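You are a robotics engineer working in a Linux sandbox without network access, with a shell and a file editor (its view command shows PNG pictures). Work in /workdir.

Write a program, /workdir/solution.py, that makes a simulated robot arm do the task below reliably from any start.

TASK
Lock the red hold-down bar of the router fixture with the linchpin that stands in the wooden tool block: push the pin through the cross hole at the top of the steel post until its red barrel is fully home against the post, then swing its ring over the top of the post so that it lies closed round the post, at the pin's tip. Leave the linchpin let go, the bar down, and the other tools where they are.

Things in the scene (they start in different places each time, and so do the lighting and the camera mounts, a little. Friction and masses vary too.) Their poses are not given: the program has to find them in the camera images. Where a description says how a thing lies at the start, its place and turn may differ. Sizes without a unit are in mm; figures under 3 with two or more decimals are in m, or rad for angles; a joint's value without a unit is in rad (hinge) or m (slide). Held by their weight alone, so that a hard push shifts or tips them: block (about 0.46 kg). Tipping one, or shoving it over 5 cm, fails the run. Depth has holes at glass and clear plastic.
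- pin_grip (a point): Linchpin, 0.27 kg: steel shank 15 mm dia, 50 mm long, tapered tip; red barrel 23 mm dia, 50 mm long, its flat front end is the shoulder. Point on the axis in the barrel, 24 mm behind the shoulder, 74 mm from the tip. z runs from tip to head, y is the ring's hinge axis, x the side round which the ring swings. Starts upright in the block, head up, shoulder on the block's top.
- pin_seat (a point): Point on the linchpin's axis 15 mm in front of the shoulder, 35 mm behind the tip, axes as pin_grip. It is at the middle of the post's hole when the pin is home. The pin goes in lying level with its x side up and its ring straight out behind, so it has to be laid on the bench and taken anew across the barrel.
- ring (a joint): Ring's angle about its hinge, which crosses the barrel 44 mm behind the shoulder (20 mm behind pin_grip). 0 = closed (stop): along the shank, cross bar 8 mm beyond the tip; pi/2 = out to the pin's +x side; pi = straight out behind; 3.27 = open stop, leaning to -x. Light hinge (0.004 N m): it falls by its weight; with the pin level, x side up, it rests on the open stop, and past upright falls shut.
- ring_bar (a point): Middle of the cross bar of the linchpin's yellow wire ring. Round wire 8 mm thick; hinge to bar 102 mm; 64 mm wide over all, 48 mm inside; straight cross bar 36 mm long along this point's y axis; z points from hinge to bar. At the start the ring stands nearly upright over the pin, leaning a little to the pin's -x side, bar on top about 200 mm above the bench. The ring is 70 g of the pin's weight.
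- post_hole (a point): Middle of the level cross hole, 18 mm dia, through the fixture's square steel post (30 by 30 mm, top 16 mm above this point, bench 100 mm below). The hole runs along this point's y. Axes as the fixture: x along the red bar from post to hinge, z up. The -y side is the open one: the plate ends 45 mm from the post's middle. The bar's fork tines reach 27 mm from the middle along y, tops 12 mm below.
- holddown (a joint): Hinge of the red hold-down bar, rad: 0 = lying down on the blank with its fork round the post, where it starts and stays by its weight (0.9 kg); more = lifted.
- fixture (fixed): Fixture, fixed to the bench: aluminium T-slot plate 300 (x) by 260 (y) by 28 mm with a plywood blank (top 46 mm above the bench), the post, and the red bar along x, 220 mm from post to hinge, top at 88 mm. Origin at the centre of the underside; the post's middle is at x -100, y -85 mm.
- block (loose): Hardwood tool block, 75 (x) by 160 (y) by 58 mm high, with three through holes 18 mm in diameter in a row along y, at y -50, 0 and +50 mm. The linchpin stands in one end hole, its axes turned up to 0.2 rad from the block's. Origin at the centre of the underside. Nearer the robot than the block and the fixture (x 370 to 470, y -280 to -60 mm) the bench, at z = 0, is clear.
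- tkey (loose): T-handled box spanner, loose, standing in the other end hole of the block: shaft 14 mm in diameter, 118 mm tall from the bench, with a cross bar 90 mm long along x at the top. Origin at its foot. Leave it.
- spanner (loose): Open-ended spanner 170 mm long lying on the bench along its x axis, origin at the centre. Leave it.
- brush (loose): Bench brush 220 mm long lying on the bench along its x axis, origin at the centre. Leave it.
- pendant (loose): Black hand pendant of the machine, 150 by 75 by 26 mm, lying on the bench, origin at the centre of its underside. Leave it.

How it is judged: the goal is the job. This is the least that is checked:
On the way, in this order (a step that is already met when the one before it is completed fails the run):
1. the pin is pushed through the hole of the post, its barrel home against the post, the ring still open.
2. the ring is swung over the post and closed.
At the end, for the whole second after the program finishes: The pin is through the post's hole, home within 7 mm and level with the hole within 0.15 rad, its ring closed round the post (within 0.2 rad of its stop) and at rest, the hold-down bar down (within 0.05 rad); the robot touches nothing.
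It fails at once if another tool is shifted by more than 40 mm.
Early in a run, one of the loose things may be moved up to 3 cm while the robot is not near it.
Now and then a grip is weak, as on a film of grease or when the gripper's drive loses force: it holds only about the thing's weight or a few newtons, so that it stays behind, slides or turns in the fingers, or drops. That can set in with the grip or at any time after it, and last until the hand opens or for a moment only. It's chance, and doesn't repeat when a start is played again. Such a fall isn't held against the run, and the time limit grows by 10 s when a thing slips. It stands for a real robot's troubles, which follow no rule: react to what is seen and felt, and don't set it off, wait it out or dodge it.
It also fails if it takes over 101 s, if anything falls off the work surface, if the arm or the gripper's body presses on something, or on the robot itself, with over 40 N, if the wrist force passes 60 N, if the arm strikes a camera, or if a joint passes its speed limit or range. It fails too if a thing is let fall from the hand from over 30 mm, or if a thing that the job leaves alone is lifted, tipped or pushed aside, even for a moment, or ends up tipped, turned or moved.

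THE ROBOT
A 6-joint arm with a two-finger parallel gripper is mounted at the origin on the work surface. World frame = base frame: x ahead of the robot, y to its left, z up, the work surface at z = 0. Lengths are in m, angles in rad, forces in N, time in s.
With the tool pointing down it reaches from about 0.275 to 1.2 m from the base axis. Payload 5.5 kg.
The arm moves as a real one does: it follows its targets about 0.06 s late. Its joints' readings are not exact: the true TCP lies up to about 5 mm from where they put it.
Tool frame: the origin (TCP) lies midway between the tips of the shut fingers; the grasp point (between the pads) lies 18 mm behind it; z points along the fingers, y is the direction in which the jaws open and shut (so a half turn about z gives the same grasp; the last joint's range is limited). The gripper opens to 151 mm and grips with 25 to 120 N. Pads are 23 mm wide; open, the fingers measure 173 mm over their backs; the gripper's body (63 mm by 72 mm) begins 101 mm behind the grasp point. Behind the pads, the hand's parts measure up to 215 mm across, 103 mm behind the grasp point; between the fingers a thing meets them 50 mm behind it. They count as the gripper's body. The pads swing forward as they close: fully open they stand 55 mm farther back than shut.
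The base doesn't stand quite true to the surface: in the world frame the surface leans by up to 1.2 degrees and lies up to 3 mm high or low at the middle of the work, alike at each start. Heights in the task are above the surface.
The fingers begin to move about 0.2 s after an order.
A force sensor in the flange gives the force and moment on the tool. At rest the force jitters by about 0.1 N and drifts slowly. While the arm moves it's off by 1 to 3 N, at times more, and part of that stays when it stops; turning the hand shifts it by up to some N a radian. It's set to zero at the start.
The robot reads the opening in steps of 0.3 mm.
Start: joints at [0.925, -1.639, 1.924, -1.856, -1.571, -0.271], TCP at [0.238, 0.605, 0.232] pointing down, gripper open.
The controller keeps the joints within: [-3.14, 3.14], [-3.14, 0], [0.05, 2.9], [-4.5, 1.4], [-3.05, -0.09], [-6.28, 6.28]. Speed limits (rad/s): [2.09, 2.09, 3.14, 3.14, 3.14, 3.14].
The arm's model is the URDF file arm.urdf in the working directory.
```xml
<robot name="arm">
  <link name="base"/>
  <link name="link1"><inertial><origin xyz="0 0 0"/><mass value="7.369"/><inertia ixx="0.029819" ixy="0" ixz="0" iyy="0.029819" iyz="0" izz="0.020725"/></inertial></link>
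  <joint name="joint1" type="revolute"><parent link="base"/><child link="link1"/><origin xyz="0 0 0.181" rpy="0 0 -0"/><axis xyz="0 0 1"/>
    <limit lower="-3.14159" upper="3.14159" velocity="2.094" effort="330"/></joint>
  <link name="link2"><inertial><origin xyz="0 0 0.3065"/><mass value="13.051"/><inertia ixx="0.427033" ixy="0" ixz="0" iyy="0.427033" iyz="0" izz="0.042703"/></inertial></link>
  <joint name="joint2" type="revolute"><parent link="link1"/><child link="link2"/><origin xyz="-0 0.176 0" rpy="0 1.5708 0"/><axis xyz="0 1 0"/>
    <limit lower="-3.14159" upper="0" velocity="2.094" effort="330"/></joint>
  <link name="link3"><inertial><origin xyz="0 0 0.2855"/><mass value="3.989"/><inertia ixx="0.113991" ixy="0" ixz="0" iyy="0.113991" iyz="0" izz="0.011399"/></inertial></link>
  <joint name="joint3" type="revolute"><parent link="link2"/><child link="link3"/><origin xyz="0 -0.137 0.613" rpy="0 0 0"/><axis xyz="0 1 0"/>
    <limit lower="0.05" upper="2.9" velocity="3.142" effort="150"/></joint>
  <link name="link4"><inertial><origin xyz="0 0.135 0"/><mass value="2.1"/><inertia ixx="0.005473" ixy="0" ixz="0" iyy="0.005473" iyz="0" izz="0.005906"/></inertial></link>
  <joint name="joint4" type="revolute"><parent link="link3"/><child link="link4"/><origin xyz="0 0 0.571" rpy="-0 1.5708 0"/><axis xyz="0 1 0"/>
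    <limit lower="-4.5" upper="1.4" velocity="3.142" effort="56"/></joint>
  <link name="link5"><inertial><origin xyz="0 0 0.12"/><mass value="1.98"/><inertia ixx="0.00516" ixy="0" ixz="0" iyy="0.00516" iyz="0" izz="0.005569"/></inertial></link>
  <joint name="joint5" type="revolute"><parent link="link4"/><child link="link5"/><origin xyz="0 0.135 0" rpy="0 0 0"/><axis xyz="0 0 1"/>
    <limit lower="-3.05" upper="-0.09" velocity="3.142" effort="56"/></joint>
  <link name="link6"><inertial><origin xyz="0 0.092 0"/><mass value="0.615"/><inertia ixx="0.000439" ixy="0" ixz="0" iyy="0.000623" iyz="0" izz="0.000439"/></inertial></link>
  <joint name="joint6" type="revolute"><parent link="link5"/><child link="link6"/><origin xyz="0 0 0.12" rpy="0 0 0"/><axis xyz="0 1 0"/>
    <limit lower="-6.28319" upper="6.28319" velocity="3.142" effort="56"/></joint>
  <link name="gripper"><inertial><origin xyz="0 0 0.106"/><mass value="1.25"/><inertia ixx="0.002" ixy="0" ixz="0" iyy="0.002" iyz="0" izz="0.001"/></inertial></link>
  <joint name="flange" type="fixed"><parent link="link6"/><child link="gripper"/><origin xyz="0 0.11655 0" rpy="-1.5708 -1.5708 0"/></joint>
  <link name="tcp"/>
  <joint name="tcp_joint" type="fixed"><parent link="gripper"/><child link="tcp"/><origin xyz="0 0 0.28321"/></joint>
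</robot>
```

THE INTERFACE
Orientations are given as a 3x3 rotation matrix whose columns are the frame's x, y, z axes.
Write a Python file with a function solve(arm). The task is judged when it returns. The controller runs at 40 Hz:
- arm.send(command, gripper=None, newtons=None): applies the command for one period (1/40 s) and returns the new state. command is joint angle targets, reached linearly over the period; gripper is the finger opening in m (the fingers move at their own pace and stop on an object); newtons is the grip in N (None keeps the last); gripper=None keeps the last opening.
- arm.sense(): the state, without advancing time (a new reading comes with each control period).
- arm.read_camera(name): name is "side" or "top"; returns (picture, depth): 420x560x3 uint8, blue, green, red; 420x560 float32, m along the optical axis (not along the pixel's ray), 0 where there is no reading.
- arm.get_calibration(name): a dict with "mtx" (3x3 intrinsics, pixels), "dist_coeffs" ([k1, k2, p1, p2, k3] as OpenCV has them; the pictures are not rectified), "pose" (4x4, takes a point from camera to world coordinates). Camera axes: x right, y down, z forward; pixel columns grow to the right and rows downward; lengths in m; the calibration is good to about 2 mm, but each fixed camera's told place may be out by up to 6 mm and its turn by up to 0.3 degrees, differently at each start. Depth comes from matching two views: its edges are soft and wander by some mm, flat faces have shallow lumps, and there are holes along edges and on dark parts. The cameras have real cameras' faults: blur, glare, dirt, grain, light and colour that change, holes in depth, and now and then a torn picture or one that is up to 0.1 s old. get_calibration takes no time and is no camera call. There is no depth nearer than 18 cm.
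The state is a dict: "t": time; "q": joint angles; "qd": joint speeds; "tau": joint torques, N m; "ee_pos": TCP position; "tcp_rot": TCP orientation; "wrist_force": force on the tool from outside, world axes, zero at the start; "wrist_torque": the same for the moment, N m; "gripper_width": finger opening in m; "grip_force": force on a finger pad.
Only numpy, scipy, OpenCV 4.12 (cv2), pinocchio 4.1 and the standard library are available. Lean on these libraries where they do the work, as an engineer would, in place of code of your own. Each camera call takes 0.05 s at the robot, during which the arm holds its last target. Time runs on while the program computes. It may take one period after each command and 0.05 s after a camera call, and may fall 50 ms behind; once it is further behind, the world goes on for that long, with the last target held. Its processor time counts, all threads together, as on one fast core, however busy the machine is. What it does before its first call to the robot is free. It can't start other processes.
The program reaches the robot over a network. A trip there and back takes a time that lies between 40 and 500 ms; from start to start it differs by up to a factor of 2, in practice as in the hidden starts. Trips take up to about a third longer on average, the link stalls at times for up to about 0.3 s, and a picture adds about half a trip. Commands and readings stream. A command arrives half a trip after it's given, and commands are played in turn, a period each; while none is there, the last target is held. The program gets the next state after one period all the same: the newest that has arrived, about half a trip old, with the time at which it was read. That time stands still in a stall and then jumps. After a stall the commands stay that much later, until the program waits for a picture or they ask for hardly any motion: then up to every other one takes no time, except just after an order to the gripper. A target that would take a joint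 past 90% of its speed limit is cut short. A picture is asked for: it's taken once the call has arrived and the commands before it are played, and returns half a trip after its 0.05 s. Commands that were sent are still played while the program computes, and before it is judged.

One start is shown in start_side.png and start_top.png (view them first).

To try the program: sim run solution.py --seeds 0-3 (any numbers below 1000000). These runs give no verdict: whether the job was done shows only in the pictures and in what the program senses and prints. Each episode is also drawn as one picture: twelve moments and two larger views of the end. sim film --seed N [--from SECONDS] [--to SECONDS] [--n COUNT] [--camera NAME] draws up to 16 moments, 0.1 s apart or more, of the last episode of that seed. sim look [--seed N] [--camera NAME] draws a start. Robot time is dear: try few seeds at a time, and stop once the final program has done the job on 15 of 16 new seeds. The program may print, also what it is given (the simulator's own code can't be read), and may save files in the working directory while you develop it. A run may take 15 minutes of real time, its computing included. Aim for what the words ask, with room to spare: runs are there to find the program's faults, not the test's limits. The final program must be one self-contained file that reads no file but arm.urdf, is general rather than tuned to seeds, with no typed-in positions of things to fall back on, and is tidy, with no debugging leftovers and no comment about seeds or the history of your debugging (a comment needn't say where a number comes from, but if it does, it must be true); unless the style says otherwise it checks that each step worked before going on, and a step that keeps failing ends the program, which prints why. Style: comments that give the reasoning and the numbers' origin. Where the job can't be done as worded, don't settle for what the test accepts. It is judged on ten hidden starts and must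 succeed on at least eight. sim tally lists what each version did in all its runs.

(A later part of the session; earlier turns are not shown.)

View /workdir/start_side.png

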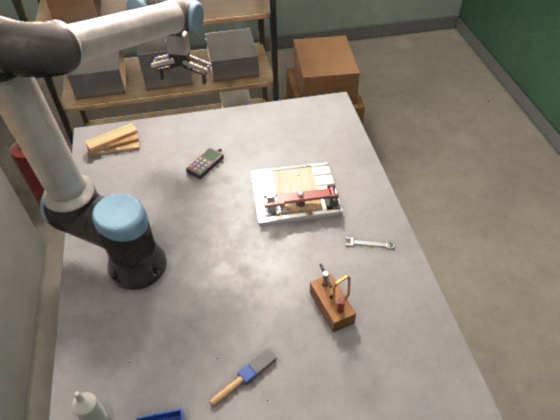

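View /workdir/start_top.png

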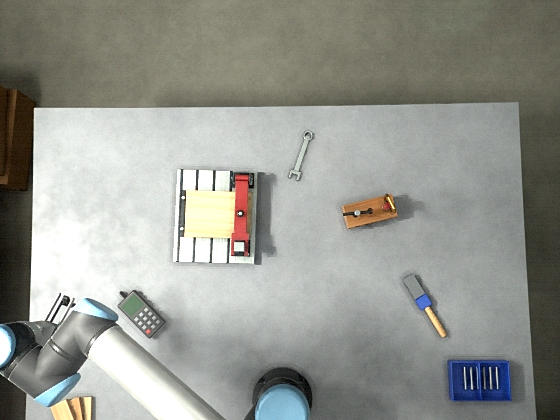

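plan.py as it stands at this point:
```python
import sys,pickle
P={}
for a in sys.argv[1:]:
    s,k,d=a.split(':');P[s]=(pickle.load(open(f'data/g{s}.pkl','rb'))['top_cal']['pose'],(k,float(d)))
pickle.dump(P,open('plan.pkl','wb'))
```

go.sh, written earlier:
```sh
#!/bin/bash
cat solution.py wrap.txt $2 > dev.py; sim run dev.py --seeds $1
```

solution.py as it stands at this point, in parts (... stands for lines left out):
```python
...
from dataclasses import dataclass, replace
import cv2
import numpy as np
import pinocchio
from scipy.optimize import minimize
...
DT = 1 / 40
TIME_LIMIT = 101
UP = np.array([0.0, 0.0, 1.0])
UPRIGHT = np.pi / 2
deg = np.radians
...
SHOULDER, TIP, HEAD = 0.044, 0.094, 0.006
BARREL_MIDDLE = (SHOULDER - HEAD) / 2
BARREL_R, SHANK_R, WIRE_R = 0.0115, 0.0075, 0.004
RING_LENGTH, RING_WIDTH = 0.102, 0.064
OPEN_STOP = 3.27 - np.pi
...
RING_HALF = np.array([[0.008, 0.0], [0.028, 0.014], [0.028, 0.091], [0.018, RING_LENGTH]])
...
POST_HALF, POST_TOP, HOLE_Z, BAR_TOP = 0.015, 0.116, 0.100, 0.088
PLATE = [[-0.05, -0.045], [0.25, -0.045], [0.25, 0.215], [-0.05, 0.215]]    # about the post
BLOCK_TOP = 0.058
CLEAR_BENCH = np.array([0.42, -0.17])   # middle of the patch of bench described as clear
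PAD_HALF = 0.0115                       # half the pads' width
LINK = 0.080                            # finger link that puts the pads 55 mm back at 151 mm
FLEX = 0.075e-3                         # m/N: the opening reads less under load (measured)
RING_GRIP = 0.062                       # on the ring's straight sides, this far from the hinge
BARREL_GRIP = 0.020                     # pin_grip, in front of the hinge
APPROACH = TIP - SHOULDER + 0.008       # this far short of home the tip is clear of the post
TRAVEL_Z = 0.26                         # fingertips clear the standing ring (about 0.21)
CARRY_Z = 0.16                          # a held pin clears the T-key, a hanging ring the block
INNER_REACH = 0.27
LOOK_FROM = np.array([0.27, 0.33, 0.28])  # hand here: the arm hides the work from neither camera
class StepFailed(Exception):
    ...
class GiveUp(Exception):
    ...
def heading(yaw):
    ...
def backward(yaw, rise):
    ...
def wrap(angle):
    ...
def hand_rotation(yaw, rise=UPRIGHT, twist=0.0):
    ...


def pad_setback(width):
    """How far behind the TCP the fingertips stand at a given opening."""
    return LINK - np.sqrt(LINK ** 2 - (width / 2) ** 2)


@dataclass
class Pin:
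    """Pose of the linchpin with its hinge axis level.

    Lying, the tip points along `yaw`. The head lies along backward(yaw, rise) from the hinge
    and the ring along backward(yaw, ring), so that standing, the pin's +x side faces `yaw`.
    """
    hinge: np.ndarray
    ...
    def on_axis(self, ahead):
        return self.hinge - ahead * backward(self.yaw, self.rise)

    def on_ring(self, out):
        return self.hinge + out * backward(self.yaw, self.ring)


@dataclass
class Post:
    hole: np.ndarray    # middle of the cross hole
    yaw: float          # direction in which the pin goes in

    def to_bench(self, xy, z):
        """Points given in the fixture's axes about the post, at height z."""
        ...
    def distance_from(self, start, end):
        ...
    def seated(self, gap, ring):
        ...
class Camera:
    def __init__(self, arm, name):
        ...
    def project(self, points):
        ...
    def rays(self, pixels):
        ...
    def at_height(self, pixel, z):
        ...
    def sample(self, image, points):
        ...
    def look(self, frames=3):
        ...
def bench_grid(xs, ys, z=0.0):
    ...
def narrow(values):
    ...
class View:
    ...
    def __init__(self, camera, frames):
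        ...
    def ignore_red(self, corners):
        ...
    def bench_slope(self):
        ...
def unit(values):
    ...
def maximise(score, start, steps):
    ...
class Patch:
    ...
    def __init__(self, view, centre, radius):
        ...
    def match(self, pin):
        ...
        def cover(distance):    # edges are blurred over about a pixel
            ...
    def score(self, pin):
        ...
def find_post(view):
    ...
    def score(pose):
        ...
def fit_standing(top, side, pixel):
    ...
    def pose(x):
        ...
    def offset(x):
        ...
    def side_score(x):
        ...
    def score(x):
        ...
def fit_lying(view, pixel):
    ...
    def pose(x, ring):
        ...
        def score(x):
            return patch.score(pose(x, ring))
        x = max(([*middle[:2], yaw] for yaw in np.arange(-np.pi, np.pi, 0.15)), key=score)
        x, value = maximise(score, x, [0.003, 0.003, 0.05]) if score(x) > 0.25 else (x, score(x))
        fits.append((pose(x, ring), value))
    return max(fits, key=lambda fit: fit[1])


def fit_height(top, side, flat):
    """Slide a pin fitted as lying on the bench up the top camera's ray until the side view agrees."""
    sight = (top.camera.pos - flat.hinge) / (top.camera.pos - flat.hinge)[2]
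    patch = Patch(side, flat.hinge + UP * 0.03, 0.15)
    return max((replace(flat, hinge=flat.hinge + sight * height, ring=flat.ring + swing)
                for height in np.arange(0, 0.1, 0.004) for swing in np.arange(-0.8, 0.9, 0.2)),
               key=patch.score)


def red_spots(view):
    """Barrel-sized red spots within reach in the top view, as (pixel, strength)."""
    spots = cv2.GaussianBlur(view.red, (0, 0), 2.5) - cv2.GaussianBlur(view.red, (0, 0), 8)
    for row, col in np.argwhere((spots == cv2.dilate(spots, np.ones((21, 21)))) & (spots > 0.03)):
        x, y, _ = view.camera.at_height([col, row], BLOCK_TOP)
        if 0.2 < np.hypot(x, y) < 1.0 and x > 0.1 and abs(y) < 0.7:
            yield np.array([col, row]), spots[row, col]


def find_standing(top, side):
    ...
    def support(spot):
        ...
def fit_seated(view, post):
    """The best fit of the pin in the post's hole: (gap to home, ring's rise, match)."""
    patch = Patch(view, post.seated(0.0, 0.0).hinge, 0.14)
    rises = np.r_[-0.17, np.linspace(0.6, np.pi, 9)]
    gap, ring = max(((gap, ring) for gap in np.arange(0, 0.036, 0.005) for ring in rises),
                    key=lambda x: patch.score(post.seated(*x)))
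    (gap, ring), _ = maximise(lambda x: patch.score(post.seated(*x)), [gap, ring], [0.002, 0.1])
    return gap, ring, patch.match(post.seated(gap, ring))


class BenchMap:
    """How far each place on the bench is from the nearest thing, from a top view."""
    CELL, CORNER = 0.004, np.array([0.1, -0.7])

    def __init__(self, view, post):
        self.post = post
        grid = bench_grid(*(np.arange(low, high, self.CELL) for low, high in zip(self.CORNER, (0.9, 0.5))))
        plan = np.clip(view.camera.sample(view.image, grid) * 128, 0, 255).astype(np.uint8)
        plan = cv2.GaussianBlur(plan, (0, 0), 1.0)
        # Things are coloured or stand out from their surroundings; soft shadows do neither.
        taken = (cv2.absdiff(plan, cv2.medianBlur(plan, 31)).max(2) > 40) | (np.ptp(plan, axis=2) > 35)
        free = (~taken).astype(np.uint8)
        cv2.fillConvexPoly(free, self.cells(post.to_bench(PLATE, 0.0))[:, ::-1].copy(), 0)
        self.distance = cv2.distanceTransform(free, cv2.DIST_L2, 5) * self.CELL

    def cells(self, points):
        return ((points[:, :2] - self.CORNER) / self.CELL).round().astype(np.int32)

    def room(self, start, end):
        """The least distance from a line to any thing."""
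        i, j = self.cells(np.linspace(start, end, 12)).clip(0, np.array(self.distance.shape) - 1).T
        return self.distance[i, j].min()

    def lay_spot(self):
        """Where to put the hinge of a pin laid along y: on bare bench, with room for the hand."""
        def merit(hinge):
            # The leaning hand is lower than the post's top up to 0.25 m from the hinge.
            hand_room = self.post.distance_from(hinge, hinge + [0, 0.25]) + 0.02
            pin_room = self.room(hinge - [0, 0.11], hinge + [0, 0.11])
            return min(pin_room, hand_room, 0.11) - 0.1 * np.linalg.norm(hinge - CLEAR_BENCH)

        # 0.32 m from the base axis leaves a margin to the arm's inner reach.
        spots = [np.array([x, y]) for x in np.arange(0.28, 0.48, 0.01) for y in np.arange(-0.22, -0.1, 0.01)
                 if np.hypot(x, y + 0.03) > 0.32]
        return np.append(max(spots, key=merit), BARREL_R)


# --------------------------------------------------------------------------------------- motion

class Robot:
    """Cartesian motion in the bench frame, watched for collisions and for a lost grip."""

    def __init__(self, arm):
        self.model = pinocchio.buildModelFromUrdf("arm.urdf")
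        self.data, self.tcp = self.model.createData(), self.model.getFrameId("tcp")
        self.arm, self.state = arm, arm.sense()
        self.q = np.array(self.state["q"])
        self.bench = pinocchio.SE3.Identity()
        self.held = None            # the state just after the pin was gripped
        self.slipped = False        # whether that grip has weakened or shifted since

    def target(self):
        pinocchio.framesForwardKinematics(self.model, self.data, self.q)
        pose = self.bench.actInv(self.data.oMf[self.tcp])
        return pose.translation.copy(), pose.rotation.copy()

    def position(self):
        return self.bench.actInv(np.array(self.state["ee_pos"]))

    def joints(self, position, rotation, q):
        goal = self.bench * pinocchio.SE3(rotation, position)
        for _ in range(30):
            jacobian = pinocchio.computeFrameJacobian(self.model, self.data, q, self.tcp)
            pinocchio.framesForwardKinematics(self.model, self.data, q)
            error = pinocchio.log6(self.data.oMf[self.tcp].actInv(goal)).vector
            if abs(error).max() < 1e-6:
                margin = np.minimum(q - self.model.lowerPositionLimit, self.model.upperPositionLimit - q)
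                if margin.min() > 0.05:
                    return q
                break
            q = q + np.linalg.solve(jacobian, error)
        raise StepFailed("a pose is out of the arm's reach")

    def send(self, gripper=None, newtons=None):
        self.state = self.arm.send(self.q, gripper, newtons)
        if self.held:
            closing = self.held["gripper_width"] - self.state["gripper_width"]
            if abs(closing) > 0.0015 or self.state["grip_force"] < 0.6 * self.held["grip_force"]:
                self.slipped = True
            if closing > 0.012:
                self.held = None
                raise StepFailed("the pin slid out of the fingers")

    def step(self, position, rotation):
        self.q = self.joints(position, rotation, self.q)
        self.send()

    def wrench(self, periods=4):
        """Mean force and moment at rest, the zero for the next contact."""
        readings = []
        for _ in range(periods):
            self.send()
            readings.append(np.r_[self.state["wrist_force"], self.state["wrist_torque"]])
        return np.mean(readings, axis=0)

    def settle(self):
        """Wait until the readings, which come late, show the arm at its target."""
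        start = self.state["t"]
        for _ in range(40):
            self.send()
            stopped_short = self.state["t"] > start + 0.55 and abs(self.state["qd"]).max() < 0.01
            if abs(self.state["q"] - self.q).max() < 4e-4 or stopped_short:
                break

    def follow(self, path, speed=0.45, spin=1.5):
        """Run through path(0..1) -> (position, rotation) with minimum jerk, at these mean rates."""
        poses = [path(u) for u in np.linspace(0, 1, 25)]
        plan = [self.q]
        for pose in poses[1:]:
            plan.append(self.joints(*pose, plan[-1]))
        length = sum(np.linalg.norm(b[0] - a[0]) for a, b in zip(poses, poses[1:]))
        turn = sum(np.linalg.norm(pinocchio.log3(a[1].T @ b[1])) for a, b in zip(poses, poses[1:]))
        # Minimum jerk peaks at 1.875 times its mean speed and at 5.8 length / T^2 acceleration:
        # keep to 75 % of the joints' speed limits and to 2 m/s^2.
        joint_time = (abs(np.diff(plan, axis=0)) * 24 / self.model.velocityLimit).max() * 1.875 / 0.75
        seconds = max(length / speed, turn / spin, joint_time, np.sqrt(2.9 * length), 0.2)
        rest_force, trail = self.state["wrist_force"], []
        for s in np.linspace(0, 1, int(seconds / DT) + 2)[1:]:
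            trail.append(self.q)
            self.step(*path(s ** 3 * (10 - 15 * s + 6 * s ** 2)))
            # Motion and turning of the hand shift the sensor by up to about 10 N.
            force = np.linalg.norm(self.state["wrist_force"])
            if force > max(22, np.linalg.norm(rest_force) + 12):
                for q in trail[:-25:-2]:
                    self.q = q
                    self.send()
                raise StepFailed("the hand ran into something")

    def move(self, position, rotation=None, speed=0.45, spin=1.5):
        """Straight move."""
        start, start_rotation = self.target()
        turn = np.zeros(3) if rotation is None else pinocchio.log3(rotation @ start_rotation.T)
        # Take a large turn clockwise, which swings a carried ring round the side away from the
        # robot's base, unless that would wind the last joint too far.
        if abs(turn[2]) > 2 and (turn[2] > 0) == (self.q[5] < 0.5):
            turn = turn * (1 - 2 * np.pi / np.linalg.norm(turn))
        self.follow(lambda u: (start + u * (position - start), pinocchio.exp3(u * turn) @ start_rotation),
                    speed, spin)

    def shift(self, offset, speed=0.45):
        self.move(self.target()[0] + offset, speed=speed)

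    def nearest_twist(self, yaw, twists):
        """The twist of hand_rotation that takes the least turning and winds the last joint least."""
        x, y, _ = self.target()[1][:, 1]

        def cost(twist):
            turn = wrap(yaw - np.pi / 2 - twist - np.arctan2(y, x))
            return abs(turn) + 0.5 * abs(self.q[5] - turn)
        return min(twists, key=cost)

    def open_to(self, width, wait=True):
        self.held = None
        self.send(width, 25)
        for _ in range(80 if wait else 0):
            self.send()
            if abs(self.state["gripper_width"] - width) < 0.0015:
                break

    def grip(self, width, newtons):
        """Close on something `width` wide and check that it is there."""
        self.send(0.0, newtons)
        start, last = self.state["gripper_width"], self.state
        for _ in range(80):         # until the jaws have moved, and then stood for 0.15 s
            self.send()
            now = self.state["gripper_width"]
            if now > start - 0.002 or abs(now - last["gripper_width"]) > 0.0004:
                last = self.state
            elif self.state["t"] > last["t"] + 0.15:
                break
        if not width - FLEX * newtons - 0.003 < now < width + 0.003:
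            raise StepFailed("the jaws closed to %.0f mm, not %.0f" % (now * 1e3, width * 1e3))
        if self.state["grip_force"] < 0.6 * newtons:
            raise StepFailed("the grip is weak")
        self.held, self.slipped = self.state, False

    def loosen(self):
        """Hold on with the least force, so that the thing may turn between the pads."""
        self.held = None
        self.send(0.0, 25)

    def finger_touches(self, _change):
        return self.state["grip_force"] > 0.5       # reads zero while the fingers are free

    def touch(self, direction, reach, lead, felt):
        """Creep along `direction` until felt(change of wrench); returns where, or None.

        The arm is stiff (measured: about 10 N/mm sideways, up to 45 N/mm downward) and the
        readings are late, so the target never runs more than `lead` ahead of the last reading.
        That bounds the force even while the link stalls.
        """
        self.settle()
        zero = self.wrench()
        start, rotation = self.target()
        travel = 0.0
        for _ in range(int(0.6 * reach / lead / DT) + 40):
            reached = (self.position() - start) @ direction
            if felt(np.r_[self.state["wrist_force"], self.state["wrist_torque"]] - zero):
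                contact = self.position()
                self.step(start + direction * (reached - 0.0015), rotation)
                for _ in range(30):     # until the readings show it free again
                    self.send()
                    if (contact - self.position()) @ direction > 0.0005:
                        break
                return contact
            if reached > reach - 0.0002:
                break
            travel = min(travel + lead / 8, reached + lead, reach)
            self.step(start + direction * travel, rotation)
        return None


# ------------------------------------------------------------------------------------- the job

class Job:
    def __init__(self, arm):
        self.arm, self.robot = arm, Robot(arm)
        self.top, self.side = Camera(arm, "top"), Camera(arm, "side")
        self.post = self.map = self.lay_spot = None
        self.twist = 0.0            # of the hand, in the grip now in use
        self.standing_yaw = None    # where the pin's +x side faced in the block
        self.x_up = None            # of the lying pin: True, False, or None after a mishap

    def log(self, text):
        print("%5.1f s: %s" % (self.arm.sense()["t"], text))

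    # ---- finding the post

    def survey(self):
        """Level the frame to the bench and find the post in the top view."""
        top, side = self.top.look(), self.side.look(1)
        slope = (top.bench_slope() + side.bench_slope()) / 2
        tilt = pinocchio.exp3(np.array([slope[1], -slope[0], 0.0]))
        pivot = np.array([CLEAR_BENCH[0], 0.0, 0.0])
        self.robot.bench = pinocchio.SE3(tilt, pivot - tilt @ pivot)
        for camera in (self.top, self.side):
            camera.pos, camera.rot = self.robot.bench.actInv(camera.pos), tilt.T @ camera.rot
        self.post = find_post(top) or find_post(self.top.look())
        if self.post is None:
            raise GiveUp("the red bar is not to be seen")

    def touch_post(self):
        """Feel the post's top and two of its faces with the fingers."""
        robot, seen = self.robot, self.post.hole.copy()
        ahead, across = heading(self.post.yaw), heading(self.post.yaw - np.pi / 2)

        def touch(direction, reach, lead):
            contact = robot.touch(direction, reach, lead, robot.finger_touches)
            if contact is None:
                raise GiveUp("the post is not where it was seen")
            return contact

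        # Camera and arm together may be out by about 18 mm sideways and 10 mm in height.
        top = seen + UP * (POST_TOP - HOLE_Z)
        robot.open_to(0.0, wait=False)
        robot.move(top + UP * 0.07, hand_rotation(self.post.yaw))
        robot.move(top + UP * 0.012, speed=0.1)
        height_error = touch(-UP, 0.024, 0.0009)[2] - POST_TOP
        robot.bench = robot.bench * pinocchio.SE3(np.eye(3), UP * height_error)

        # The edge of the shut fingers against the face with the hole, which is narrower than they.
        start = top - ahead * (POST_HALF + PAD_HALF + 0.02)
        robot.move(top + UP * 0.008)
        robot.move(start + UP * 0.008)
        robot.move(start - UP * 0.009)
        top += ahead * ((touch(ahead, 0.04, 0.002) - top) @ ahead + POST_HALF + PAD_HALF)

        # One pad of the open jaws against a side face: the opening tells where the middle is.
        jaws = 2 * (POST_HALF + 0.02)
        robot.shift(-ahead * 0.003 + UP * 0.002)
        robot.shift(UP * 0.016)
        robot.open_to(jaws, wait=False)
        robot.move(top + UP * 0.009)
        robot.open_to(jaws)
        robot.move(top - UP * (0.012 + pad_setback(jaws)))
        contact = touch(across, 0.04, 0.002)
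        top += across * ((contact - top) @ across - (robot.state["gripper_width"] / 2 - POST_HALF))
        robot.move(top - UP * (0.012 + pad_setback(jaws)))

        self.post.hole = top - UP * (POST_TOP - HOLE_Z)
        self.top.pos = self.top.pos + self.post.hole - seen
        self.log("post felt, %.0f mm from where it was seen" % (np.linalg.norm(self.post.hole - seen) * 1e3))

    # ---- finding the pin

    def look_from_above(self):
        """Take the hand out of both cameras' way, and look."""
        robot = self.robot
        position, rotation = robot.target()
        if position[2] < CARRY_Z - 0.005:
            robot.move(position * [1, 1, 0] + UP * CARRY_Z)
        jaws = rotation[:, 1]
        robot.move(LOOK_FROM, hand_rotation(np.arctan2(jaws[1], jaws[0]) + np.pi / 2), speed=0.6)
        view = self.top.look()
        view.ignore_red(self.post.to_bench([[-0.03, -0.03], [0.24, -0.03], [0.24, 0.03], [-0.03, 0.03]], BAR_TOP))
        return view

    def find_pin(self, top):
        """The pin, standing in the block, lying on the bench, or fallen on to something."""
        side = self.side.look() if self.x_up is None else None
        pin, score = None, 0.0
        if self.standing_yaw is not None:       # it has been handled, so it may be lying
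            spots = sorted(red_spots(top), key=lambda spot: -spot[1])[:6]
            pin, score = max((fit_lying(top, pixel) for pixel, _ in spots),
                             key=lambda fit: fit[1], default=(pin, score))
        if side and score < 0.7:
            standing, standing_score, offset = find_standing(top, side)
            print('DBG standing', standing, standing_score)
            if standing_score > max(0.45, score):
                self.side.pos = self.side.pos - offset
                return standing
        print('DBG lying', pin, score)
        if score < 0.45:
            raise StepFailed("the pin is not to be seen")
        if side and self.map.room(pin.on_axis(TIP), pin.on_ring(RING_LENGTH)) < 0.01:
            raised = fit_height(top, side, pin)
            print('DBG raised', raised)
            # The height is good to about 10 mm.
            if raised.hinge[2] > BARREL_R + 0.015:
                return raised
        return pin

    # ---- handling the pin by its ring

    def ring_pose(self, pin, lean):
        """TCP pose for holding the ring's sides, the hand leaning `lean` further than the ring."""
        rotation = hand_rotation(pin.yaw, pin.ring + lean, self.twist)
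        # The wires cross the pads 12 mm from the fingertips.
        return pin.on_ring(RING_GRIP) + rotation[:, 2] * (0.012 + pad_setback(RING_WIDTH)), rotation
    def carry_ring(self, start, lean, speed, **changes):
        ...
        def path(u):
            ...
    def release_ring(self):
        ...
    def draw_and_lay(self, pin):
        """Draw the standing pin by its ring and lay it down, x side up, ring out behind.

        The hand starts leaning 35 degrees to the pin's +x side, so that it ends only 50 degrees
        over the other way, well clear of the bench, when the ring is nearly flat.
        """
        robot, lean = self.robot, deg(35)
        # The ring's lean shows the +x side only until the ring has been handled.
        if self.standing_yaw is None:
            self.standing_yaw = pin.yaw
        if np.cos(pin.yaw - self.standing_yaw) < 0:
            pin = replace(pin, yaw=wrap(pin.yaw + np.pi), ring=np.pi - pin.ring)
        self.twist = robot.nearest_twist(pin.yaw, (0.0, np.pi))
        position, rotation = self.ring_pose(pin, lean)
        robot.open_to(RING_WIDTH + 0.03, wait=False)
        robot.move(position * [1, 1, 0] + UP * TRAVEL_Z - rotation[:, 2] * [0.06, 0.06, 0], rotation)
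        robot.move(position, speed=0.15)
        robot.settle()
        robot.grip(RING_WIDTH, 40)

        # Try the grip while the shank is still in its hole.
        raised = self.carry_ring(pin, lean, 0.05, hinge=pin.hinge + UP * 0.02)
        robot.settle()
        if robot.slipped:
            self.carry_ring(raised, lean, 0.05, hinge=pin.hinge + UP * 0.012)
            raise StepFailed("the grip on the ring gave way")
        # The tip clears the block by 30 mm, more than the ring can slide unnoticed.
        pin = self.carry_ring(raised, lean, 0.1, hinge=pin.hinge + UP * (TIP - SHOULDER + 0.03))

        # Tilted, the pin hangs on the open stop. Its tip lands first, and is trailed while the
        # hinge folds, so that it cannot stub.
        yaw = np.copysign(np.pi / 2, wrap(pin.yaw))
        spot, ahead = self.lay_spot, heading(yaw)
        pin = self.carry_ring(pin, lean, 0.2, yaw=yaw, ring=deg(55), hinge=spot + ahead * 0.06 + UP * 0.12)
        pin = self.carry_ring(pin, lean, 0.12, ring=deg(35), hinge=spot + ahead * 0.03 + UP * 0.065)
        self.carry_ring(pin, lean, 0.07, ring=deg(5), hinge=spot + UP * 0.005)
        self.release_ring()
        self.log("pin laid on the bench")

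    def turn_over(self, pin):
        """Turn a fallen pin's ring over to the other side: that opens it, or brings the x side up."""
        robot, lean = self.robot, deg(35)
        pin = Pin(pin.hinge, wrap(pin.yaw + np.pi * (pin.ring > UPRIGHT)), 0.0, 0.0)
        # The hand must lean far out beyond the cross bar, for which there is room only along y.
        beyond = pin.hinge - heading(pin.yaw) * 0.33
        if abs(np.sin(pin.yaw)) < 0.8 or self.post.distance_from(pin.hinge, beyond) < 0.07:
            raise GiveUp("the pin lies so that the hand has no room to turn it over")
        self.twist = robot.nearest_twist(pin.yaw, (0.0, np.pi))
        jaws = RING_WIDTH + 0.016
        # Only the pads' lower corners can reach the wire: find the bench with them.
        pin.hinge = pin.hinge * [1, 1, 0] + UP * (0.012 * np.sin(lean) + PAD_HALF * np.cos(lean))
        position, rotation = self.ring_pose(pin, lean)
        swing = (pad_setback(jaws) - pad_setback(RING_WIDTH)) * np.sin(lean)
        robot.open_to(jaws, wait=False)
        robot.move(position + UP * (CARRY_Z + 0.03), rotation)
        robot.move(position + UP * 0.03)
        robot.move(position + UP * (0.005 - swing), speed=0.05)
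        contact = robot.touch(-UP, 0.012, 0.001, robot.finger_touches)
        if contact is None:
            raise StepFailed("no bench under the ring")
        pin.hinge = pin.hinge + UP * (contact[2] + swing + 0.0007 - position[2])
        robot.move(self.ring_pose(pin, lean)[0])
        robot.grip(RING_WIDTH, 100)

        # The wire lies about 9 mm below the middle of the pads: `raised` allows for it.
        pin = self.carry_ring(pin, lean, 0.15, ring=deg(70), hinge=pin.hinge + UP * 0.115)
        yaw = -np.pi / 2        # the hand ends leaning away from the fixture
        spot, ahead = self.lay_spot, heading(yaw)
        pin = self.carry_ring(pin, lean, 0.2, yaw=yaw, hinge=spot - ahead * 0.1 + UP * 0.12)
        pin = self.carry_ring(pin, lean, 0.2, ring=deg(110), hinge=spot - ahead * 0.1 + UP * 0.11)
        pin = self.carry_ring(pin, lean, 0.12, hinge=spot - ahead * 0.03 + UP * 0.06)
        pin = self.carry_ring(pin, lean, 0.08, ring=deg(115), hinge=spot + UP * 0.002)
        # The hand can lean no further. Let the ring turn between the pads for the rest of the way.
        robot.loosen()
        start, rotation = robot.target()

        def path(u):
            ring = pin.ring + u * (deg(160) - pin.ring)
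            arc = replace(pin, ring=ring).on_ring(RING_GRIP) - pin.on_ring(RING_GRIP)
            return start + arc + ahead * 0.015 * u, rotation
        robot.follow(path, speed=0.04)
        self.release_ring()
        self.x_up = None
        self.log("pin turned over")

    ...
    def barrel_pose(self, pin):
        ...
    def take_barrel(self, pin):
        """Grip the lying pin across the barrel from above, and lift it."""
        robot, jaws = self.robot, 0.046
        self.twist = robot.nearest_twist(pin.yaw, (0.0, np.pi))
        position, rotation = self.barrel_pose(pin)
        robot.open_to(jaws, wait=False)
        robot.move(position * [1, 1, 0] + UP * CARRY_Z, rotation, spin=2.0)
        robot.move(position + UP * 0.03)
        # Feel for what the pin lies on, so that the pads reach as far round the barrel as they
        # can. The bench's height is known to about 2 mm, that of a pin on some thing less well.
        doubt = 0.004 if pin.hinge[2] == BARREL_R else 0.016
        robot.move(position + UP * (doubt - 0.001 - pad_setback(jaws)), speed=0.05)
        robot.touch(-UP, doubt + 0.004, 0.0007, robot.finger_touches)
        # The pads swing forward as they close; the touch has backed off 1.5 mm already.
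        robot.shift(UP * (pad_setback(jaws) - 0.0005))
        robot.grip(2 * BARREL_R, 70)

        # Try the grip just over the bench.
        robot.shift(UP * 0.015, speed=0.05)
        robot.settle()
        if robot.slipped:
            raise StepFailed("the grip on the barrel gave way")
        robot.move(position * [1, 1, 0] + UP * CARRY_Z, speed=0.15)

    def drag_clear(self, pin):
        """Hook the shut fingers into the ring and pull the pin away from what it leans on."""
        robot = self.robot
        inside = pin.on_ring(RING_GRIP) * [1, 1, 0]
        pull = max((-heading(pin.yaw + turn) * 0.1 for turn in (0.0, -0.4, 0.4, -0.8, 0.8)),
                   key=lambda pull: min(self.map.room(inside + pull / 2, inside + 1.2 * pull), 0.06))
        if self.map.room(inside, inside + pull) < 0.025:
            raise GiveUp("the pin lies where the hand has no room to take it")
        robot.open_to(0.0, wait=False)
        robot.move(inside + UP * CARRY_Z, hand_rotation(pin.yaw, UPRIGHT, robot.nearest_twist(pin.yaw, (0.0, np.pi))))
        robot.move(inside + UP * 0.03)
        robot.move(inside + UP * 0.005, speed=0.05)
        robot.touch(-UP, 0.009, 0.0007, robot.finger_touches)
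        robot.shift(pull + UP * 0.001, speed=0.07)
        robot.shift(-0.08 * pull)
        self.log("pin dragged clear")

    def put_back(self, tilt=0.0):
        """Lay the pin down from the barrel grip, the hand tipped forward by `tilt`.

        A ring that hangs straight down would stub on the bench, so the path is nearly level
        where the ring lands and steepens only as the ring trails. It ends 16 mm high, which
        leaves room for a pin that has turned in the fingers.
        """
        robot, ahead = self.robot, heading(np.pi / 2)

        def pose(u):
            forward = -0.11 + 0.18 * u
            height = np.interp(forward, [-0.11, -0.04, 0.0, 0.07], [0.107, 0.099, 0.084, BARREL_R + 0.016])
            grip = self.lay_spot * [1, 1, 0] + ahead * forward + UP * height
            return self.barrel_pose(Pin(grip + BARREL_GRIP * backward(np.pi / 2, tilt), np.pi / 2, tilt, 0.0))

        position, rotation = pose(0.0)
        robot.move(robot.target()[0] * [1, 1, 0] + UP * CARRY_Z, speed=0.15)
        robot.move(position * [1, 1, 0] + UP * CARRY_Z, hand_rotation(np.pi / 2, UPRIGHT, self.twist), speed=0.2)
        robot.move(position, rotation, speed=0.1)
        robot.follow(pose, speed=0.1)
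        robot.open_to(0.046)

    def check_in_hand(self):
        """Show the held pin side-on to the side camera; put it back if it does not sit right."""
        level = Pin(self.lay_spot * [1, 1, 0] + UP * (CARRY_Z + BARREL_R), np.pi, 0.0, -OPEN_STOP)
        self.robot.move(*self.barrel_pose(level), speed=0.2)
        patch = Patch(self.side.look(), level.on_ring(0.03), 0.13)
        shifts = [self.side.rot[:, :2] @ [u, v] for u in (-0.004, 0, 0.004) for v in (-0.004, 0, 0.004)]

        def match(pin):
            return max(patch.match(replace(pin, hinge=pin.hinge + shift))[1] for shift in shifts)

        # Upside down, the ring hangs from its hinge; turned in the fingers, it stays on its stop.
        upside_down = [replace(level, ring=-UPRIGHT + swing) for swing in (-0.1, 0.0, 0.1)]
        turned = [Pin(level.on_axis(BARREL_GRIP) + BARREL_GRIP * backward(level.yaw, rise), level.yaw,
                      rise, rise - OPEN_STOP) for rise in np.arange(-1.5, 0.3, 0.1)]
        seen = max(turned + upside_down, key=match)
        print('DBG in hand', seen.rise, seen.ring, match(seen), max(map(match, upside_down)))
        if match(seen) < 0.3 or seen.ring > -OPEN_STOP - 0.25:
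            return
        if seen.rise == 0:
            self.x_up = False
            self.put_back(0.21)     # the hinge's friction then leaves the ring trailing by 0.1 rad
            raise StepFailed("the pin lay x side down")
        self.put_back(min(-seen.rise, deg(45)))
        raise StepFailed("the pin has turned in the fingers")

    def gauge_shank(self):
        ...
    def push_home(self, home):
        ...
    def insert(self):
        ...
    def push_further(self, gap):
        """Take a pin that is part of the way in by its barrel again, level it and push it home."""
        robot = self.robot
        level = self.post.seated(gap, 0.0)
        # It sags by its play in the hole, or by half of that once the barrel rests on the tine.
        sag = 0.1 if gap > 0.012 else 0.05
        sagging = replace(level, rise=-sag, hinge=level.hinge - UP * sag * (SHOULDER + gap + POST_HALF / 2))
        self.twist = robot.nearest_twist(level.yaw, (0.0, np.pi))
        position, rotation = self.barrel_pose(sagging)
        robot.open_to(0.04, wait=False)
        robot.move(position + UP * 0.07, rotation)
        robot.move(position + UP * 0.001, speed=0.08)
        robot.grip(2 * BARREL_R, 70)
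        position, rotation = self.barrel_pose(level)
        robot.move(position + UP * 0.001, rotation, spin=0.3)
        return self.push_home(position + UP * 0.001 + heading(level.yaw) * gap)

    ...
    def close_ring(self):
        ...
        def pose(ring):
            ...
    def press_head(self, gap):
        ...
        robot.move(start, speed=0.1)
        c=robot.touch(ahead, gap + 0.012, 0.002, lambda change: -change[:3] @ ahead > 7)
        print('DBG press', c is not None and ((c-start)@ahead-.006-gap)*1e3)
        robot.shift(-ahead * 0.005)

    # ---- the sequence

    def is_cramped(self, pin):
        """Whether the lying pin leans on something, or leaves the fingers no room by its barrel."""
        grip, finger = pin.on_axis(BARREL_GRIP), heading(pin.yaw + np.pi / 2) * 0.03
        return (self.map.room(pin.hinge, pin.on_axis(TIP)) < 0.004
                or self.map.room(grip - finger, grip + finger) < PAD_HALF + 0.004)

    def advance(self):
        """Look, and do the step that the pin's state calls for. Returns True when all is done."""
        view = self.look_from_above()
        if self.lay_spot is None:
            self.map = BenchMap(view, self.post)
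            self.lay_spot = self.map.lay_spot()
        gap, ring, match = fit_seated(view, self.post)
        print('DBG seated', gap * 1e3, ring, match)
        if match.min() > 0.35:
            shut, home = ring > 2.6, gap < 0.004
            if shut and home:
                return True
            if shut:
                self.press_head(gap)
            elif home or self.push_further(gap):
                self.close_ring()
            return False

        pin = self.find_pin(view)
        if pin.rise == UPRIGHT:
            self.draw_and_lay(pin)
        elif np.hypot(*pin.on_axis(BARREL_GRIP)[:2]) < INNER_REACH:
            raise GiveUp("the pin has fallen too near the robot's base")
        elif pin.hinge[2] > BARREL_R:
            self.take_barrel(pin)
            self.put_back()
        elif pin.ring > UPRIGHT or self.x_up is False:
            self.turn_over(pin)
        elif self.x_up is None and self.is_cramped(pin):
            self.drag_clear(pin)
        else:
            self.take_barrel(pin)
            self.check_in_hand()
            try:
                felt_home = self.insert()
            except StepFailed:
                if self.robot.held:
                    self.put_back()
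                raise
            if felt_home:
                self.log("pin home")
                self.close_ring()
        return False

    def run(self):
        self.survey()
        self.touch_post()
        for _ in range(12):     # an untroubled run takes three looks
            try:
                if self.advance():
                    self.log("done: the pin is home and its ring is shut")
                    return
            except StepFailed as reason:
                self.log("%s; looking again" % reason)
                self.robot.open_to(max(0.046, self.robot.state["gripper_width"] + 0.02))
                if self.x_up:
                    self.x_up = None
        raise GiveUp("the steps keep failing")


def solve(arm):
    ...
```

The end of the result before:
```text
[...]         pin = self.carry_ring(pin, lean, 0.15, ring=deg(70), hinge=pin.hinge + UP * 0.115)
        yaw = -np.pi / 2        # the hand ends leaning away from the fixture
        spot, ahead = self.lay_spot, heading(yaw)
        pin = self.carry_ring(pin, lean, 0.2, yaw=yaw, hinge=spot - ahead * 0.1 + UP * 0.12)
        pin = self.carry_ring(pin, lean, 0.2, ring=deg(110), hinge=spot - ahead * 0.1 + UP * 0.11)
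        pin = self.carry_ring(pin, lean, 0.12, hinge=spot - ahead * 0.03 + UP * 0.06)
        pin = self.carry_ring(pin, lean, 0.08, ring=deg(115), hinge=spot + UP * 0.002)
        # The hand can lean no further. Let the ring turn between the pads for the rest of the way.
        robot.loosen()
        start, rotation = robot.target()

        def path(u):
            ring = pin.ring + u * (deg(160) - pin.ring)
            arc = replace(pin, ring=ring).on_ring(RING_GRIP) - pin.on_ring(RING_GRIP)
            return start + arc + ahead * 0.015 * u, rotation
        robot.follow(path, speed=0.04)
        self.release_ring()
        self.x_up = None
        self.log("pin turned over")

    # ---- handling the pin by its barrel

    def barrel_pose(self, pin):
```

```bash
cd /workdir; python3 - <<'E'
s=open('solution.py').read()
def rep(a,b):
    global s
    assert a in s,a
    s=s.replace(a,b)
def between(a,b,new):
    global s
    i=s.index(a);j=s.index(b,i);s=s[:i]+new+s[j:]
rep('''        """Straight move."""''','''        """Move straight; or, if it is far, round the base, which keeps out of the inner reach."""''')
between("        self.follow(lambda u: (start + u","    def shift",'''        radii = np.hypot(*start[:2]), np.hypot(*position[:2])
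        far = np.hypot(*(position - start)[:2]) > 0.25

        def path(u):
            point = start + u * (position - start)
            if far:
                point[:2] *= (radii[0] + u * (radii[1] - radii[0])) / np.hypot(*point[:2])
            return point, pinocchio.exp3(u * turn) @ start_rotation
        self.follow(path, speed, spin)

''')
rep("np.arange(0.28, 0.48, 0.01)","np.arange(0.29, 0.48, 0.01)")
rep('''@dataclass
class Pin:''','''def landing(u, length, final):
    """(forward, height) along a path that lays down a link of `length` hanging from the hand.

    A link that hangs straight down would stub on the bench, so the path is nearly level where
    the link lands and steepens only as the link trails.
    """
    forward = -0.11 + 0.18 * u
    return forward, np.interp(forward, [-0.11, -0.04, 0.0, 0.07],
                              [length + 0.005, length - 0.003, length - 0.018, final])


@dataclass
class Pin:''')
between('''        """Lay the pin down from the barrel grip''',"        position, rotation = pose(0.0)",'''        """Lay the pin down from the barrel grip, the hand tipped forward by `tilt`."""
        robot, ahead = self.robot, heading(np.pi / 2)

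        def pose(u):
            # Ending 16 mm high leaves room for a pin that has turned in the fingers.
            forward, height = landing(u, RING_LENGTH, BARREL_R + 0.016)
            grip = self.lay_spot * [1, 1, 0] + ahead * forward + UP * height
            return self.barrel_pose(Pin(grip + BARREL_GRIP * backward(np.pi / 2, tilt), np.pi / 2, tilt, 0.0))

''')
between("        # Only the pads' lower corners","        # The hand can lean no further",'''        # Only the pads' lower corners can reach the wire, which so lies `low` under the usual place.
        low = 0.012 * np.sin(lean) + PAD_HALF * np.cos(lean) + 0.001 - (WIRE_R + BARREL_R) / 2
        pin.hinge = pin.hinge * [1, 1, 0] + UP * ((WIRE_R + BARREL_R) / 2 + low)
        position, rotation = self.ring_pose(replace(pin, hinge=pin.hinge + UP * self.bench_z), lean)
        robot.open_to(RING_WIDTH + 0.016, wait=False)
        robot.move(position + UP * CARRY_Z, rotation)
        robot.move(position + UP * 0.02)
        robot.move(position, speed=0.04)
        robot.grip(RING_WIDTH, 100)

        # Raise the ring until the pin hangs, and go on over to the side where the hand has room.
        pin = self.carry_ring(pin, lean, 0.15, ring=deg(70), hinge=pin.hinge + UP * 0.115)
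        roomy = self.post.distance_from(self.lay_spot, self.lay_spot + [0, 0.4, 0]) > 0.075
        yaw = np.pi / 2 if pin.yaw > 0 and roomy else -np.pi / 2

        def lowering(u):
            forward, height = landing(u, TIP + 0.003, BARREL_R + 0.002)
            hinge = self.lay_spot * [1, 1, 0] + heading(yaw) * forward + UP * (height + self.bench_z)
            return Pin(hinge + low * backward(yaw, deg(115) + UPRIGHT), yaw, 0.0, deg(115))

        pin = self.carry_ring(pin, lean, 0.2, yaw=yaw, hinge=lowering(0).hinge + UP * 0.015)
        self.carry_ring(pin, lean, 0.2, ring=deg(115), hinge=lowering(0).hinge)
        robot.follow(lambda u: self.ring_pose(lowering(u), lean), speed=0.1)
        pin, ahead = lowering(1), heading(yaw)
''')
rep("pin = Pin(pin.hinge, wrap(pin.yaw + np.pi * (pin.ring > UPRIGHT)), 0.0, 0.0)","pin = Pin(pin.hinge, wrap(pin.yaw + np.pi * (pin.ring > UPRIGHT)), 0.0, 0.0)")
rep("        self.twist = robot.nearest_twist(pin.yaw, (0.0, np.pi))\n        jaws = RING_WIDTH + 0.016\n","        self.twist = robot.nearest_twist(pin.yaw, (0.0, np.pi))\n        if self.bench_z is None:\n            self.feel_bench(pin.on_ring(RING_GRIP))\n")
rep("self.post = self.map = self.lay_spot = None","self.post = self.map = self.lay_spot = None\n        self.bench_z = None         # felt height of the bench near the lay spot")
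rep('''    # ---- handling the pin by its ring
''','''    def feel_bench(self, spot, rotation, jaws):
        """Come down on the bench with the jaws `jaws` apart; its height is felt the first time."""
        robot, floor = self.robot, spot * [1, 1, 0] - UP * pad_setback(jaws)
        robot.open_to(jaws, wait=False)
        robot.move(floor + UP * CARRY_Z, rotation, spin=2.0)
        robot.move(floor + UP * 0.03)
        if self.bench_z is None:
            robot.move(floor + UP * 0.004, speed=0.05)      # the frame is good to about 2 mm
            contact = robot.touch(-UP, 0.009, 0.0007, robot.finger_touches)
            if contact is None:
                raise StepFailed("no bench was felt")
            self.bench_z = contact[2] - floor[2]

    # ---- handling the pin by its ring
''')
rep("            self.feel_bench(pin.on_ring(RING_GRIP))\n","            self.feel_bench(pin.on_ring(RING_GRIP), hand_rotation(pin.yaw, UPRIGHT, self.twist), RING_WIDTH + 0.016)\n            robot.shift(UP * 0.04)\n")
rep("robot.move(position + UP * CARRY_Z, rotation)\n        robot.move(position + UP * 0.02)","robot.move(position + UP * CARRY_Z, rotation)\n        robot.move(position + UP * 0.02)")
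between("        robot.open_to(jaws, wait=False)\n        robot.move(position * [1, 1, 0] + UP * CARRY_Z, rotation, spin=2.0)","        robot.grip(2 * BARREL_R, 70)",'''        if pin.hinge[2] == BARREL_R:
            self.feel_bench(position, rotation, jaws)
            robot.move(position + UP * self.bench_z, speed=0.05)
        else:
            # It lies on some thing, at a height known only roughly: feel the way down.
            robot.open_to(jaws, wait=False)
            robot.move(position * [1, 1, 0] + UP * CARRY_Z, rotation)
            robot.move(position + UP * 0.012, speed=0.05)
            robot.touch(-UP, 0.02, 0.0007, robot.finger_touches)
            robot.shift(UP * pad_setback(jaws))
''')
between("        robot.open_to(0.0, wait=False)\n        robot.move(inside","        robot.shift(pull",'''        self.feel_bench(inside, hand_rotation(pin.yaw, UPRIGHT, robot.nearest_twist(pin.yaw, (0.0, np.pi))), 0.0)
        robot.move(inside + UP * (self.bench_z + 0.003), speed=0.05)
''')
rep("robot.shift(pull + UP * 0.001, speed=0.07)","robot.shift(pull, speed=0.07)")
rep("if match(seen) < 0.3 or","if match(seen) < 0.2 or")
rep('''        if match.min() > 0.35:
            shut, home = ring > 2.6, gap < 0.004
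''','''        shut, home = ring > 2.6, gap < 0.004
        if match.min() > 0.35 and gap < 0.036 and (shut or self.at_hole_height(gap, ring)):
''')
rep('''    def is_cramped(''','''    def at_hole_height(self, gap, ring):
        """From above, a pin in the hole and one on the bench under it look alike."""
        pin = self.post.seated(gap, ring)
        return fit_height(self.top, self.side.look(), pin)

    def is_cramped(''')
between("def fit_height","def red_spots",'''def fit_height(top, side, pin):
    """Slide a pin seen from above along the top camera's ray until the side view agrees."""
    sight = (top.pos - pin.hinge) / (top.pos - pin.hinge)[2]
    patch = Patch(side, pin.hinge + sight * (0.06 - pin.hinge[2]), 0.16)
    return max((replace(pin, hinge=pin.hinge + sight * (z - pin.hinge[2]), ring=pin.ring + swing)
                for z in np.arange(BARREL_R, 0.11, 0.004) for swing in np.arange(-0.8, 0.9, 0.2)),
               key=patch.score)


''')
rep("raised = fit_height(top, side, pin)","raised = fit_height(self.top, side, pin)")
rep('''        pin = self.post.seated(gap, ring)
        return fit_height(self.top, self.side.look(), pin)''','''        return fit_height(self.top, self.side.look(), self.post.seated(gap, ring)).hinge[2] > HOLE_Z - 0.035''')
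between("        for _ in range(12):","def solve",'''        failures = 0
        for _ in range(10):     # an untroubled run takes three looks
            try:
                if self.advance():
                    self.log("done: the pin is home and its ring is shut")
                    return
            except StepFailed as reason:
                failures += 1
                if failures == 5:
                    raise GiveUp("five steps have failed, the last because %s" % reason)
                self.log("%s; looking again" % reason)
                if self.robot.held or self.robot.state["gripper_width"] < 0.04:
                    self.robot.open_to(max(0.046, self.robot.state["gripper_width"] + 0.02))
                if self.x_up:
                    self.x_up = None
        raise GiveUp("the steps bring the job no further")


''')
rep('''                if self.robot.held or self.robot.state["gripper_width"] < 0.04:
                    self.robot.open_to(max(0.046, self.robot.state["gripper_width"] + 0.02))
''','''                self.robot.open_to(self.robot.state["gripper_width"] + 0.02)
''')
open('solution.py','w').write(s)
E
python3 plan.py 12:ring:2.1 16:flip:0 17:barrel:9.5 18:barrel:13.2; ./go.sh 16-18 inj.txt
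```

```text
seed 16: ran (94.32 s, 1.77 s of it while the program computed)
  peaks (forces smoothed over 0.04 s; joint_speed as a share of its limit): {'wrist_N': 31.29, 'joint_speed': 0.74}
  printed:
    PLAN ('flip', 0.0)
    LOG data/r_3528636402.pkl
     14.2 s: post felt, 6 mm from where it was seen
    DBG seated 1.5696182250976562 1.42249059379002 [0.227 0.039]
    DBG standing Pin(hinge=array([ 0.491, -0.234,  0.102]), yaw=-1.1838587369384517, rise=1.5707963267948966, ring=1.4885872615809206) 0.7132542897033833
     26.1 s: pin laid on the bench
    DBG seated 1.2608811855316144 1.7101113835957387 [0.139 0.089]
    DBG lying Pin(hinge=array([ 0.294, -0.173,  0.011]), yaw=1.5764439845110692, rise=0.0, ring=-0.07) 0.8578075081438113
    DBG in hand 0.0 -1.4707963267948965 0.35069775020377103 0.35069775020377103
     46.7 s: the pin lay x side down; looking again
    DBG seated -2.928171157836915 1.4395598381747856 [0.249 0.043]
    DBG lying Pin(hinge=array([ 0.297, -0.114,  0.011]), yaw=1.5718123111082654, rise=0.0, ring=-0.07) 0.8709524244529836
     62.1 s: the hand ran into something; looking again
    DBG seated -2.8090626001358032 1.4523173898448603 [0.181 0.033]
    DBG lying Pin(hinge=array([ 0.296, -0.113,  0.011]), yaw=-1.553395459664736, rise=0.0, ring=-0.07) 0.8692040760142998
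     73.6 s: the pin slid out of the fingers; looking again
    DBG seated -1.3379058837890625 1.2156792302919794 [0.196 0.031]
    DBG lying Pin(hinge=array([ 0.239, -0.182,  0.011]), yaw=1.560096407698141, rise=0.0, ring=-0.07) 0.8864626567711029
     89.6 s: the pin slid out of the fingers; looking again
    DBG seated -28.082924561829714 1.4007674041783629 [0.382 0.007]
    DBG lying Pin(hinge=array([ 0.244, -0.144,  0.011]), yaw=-1.8206704214037968, rise=0.0, ring=-0.07) 0.883455348725316
    Stopped: the pin lies so that the hand has no room to turn it over
seed 17: ran (91.9 s, 1.54 s of it while the program computed)
  peaks (forces smoothed over 0.04 s; joint_speed as a share of its limit): {'wrist_N': 26.15, 'joint_speed': 0.74}
  printed:
    PLAN ('barrel', 9.5)
    LOG data/r_3528596015.pkl
     13.3 s: post felt, 9 mm from where it was seen
    DBG seated -21.437771797180176 1.6332021514561512 [0.047 0.006]
    DBG standing Pin(hinge=array([ 0.514, -0.28 ,  0.102]), yaw=-1.415309401780511, rise=1.5707963267948966, ring=1.4700452519340441) 0.7525726893144908
     26.1 s: pin laid on the bench
    DBG seated -23.052577801048756 1.5000019727882483 [0.177 0.008]
    DBG lying Pin(hinge=array([ 0.348, -0.167,  0.011]), yaw=-1.5641236215307308, rise=0.0, ring=-0.07) 0.9305320917800133
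    DBG in hand 1.3322676295501878e-15 -0.12840734641020557 0.6521382783287973 0.09096945004537677
    DBG gauge [-0.152  0.037  0.13 ] False
    INJECT 43.6583 [0.44  0.039 0.094]
     44.5 s: the pin slid out of the fingers; looking again
    DBG seated 64.52023852989078 -0.5191685293614865 [0.916 0.455]
    DBG lying Pin(hinge=array([0.435, 0.015, 0.011]), yaw=1.4328562574877668, rise=0.0, ring=-0.07) 0.8514560691015733
    DBG raised Pin(hinge=array([0.435, 0.015, 0.011]), yaw=1.4328562574877668, rise=0.0, ring=-0.07000000000000023)
     52.4 s: pin dragged clear
    DBG seated -13.289373397827148 1.6434863368656971 [-0.012  0.016]
    DBG lying Pin(hinge=array([ 0.403, -0.057,  0.011]), yaw=1.334916433425386, rise=0.0, ring=-0.07) 0.9263772167139449
    DBG in hand 1.3322676295501878e-15 -0.12840734641020557 0.6398523893942177 0.06071512109100299
    DBG gauge [-0.151  0.046  0.132] False
    DBG pushed -0.0011829792483754977 [-1.987 -9.355 -0.097] [0. 0. 0.] False
     75.3 s: pin home
     83.4 s: ring swung over
    DBG press 0.10506726898022994
    DBG seated 2.057977795600891 3.137426523365259 [0.933 0.751]
     90.5 s: done: the pin is home and its ring is shut
seed 18: ran (99.51 s, 1.6 s of it while the program computed)
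  peaks (forces smoothed over 0.04 s; joint_speed as a share of its limit): {'wrist_N': 26.84, 'joint_speed': 0.74}
  printed:
    PLAN ('barrel', 13.2)
    LOG data/r_3528629390.pkl
     13.2 s: post felt, 5 mm from where it was seen
    DBG seated -38.4931640625 1.4798783580448964 [ 0.462 -0.001]
    DBG standing Pin(hinge=array([ 0.546, -0.332,  0.102]), yaw=-1.3940579825711836, rise=1.5707963267948966, ring=1.433702494481943) 0.74954797323074
     26.4 s: pin laid on the bench
    DBG seated -18.94729426156846 1.792624825669571 [0.189 0.018]
    DBG lying Pin(hinge=array([ 0.359, -0.194,  0.011]), yaw=-1.5511331037020728, rise=0.0, ring=-0.07) 0.9023817090721288
    DBG in hand 1.3322676295501878e-15 -0.12840734641020557 0.8587349909074942 0.11280212946661686
    DBG gauge [-0.184  0.044 -0.038] False
    INJECT 47.4917 [0.382 0.08  0.093]
    DBG pushed -8.237256105634936 [-8.231 -7.776 16.605] [-0.017  0.005  0.049] True
    DBG pushed -7.564959588128279 [-4.485 -9.085  6.894] [-0.026  0.008  0.911] True
    DBG pushed -7.260386970879499 [ -4.096 -11.203   1.674] [-0.026  0.008  1.711] True
    DBG pushed -7.283927217724165 [-3.034 -9.563 -2.012] [ 0.008 -0.002  2.42 ] True
     58.8 s: the pin stuck 7 mm short of home; looking again
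    DBG seated -38.27862548828125 1.5009293834355213 [ 0.441 -0.001]
    DBG lying Pin(hinge=array([ 0.358, -0.153,  0.011]), yaw=1.5592799389418324, rise=0.0, ring=-0.07) 0.9275136646040875
    DBG in hand 1.3322676295501878e-15 -0.12840734641020557 0.8477911127884536 0.10181146053617152
    DBG gauge [-0.17   0.053  1.051] False
    DBG pushed -0.5013992036473922 [-4.753 -9.815  1.474] [0. 0. 0.] False
     82.3 s: pin home
     91.0 s: ring swung over
    DBG press 0.1565298529788853
    DBG seated 2.9728198051452637 3.045538879431963 [0.939 0.821]
     98.2 s: done: the pin is home and its ring is shut
seed 16 drawn, picture: /workdir/pics/film_72_16.png
seed 17 drawn, picture: /workdir/pics/film_72_17.png
seed 18 drawn, picture: /workdir/pics/film_72_18.png
3 run
```

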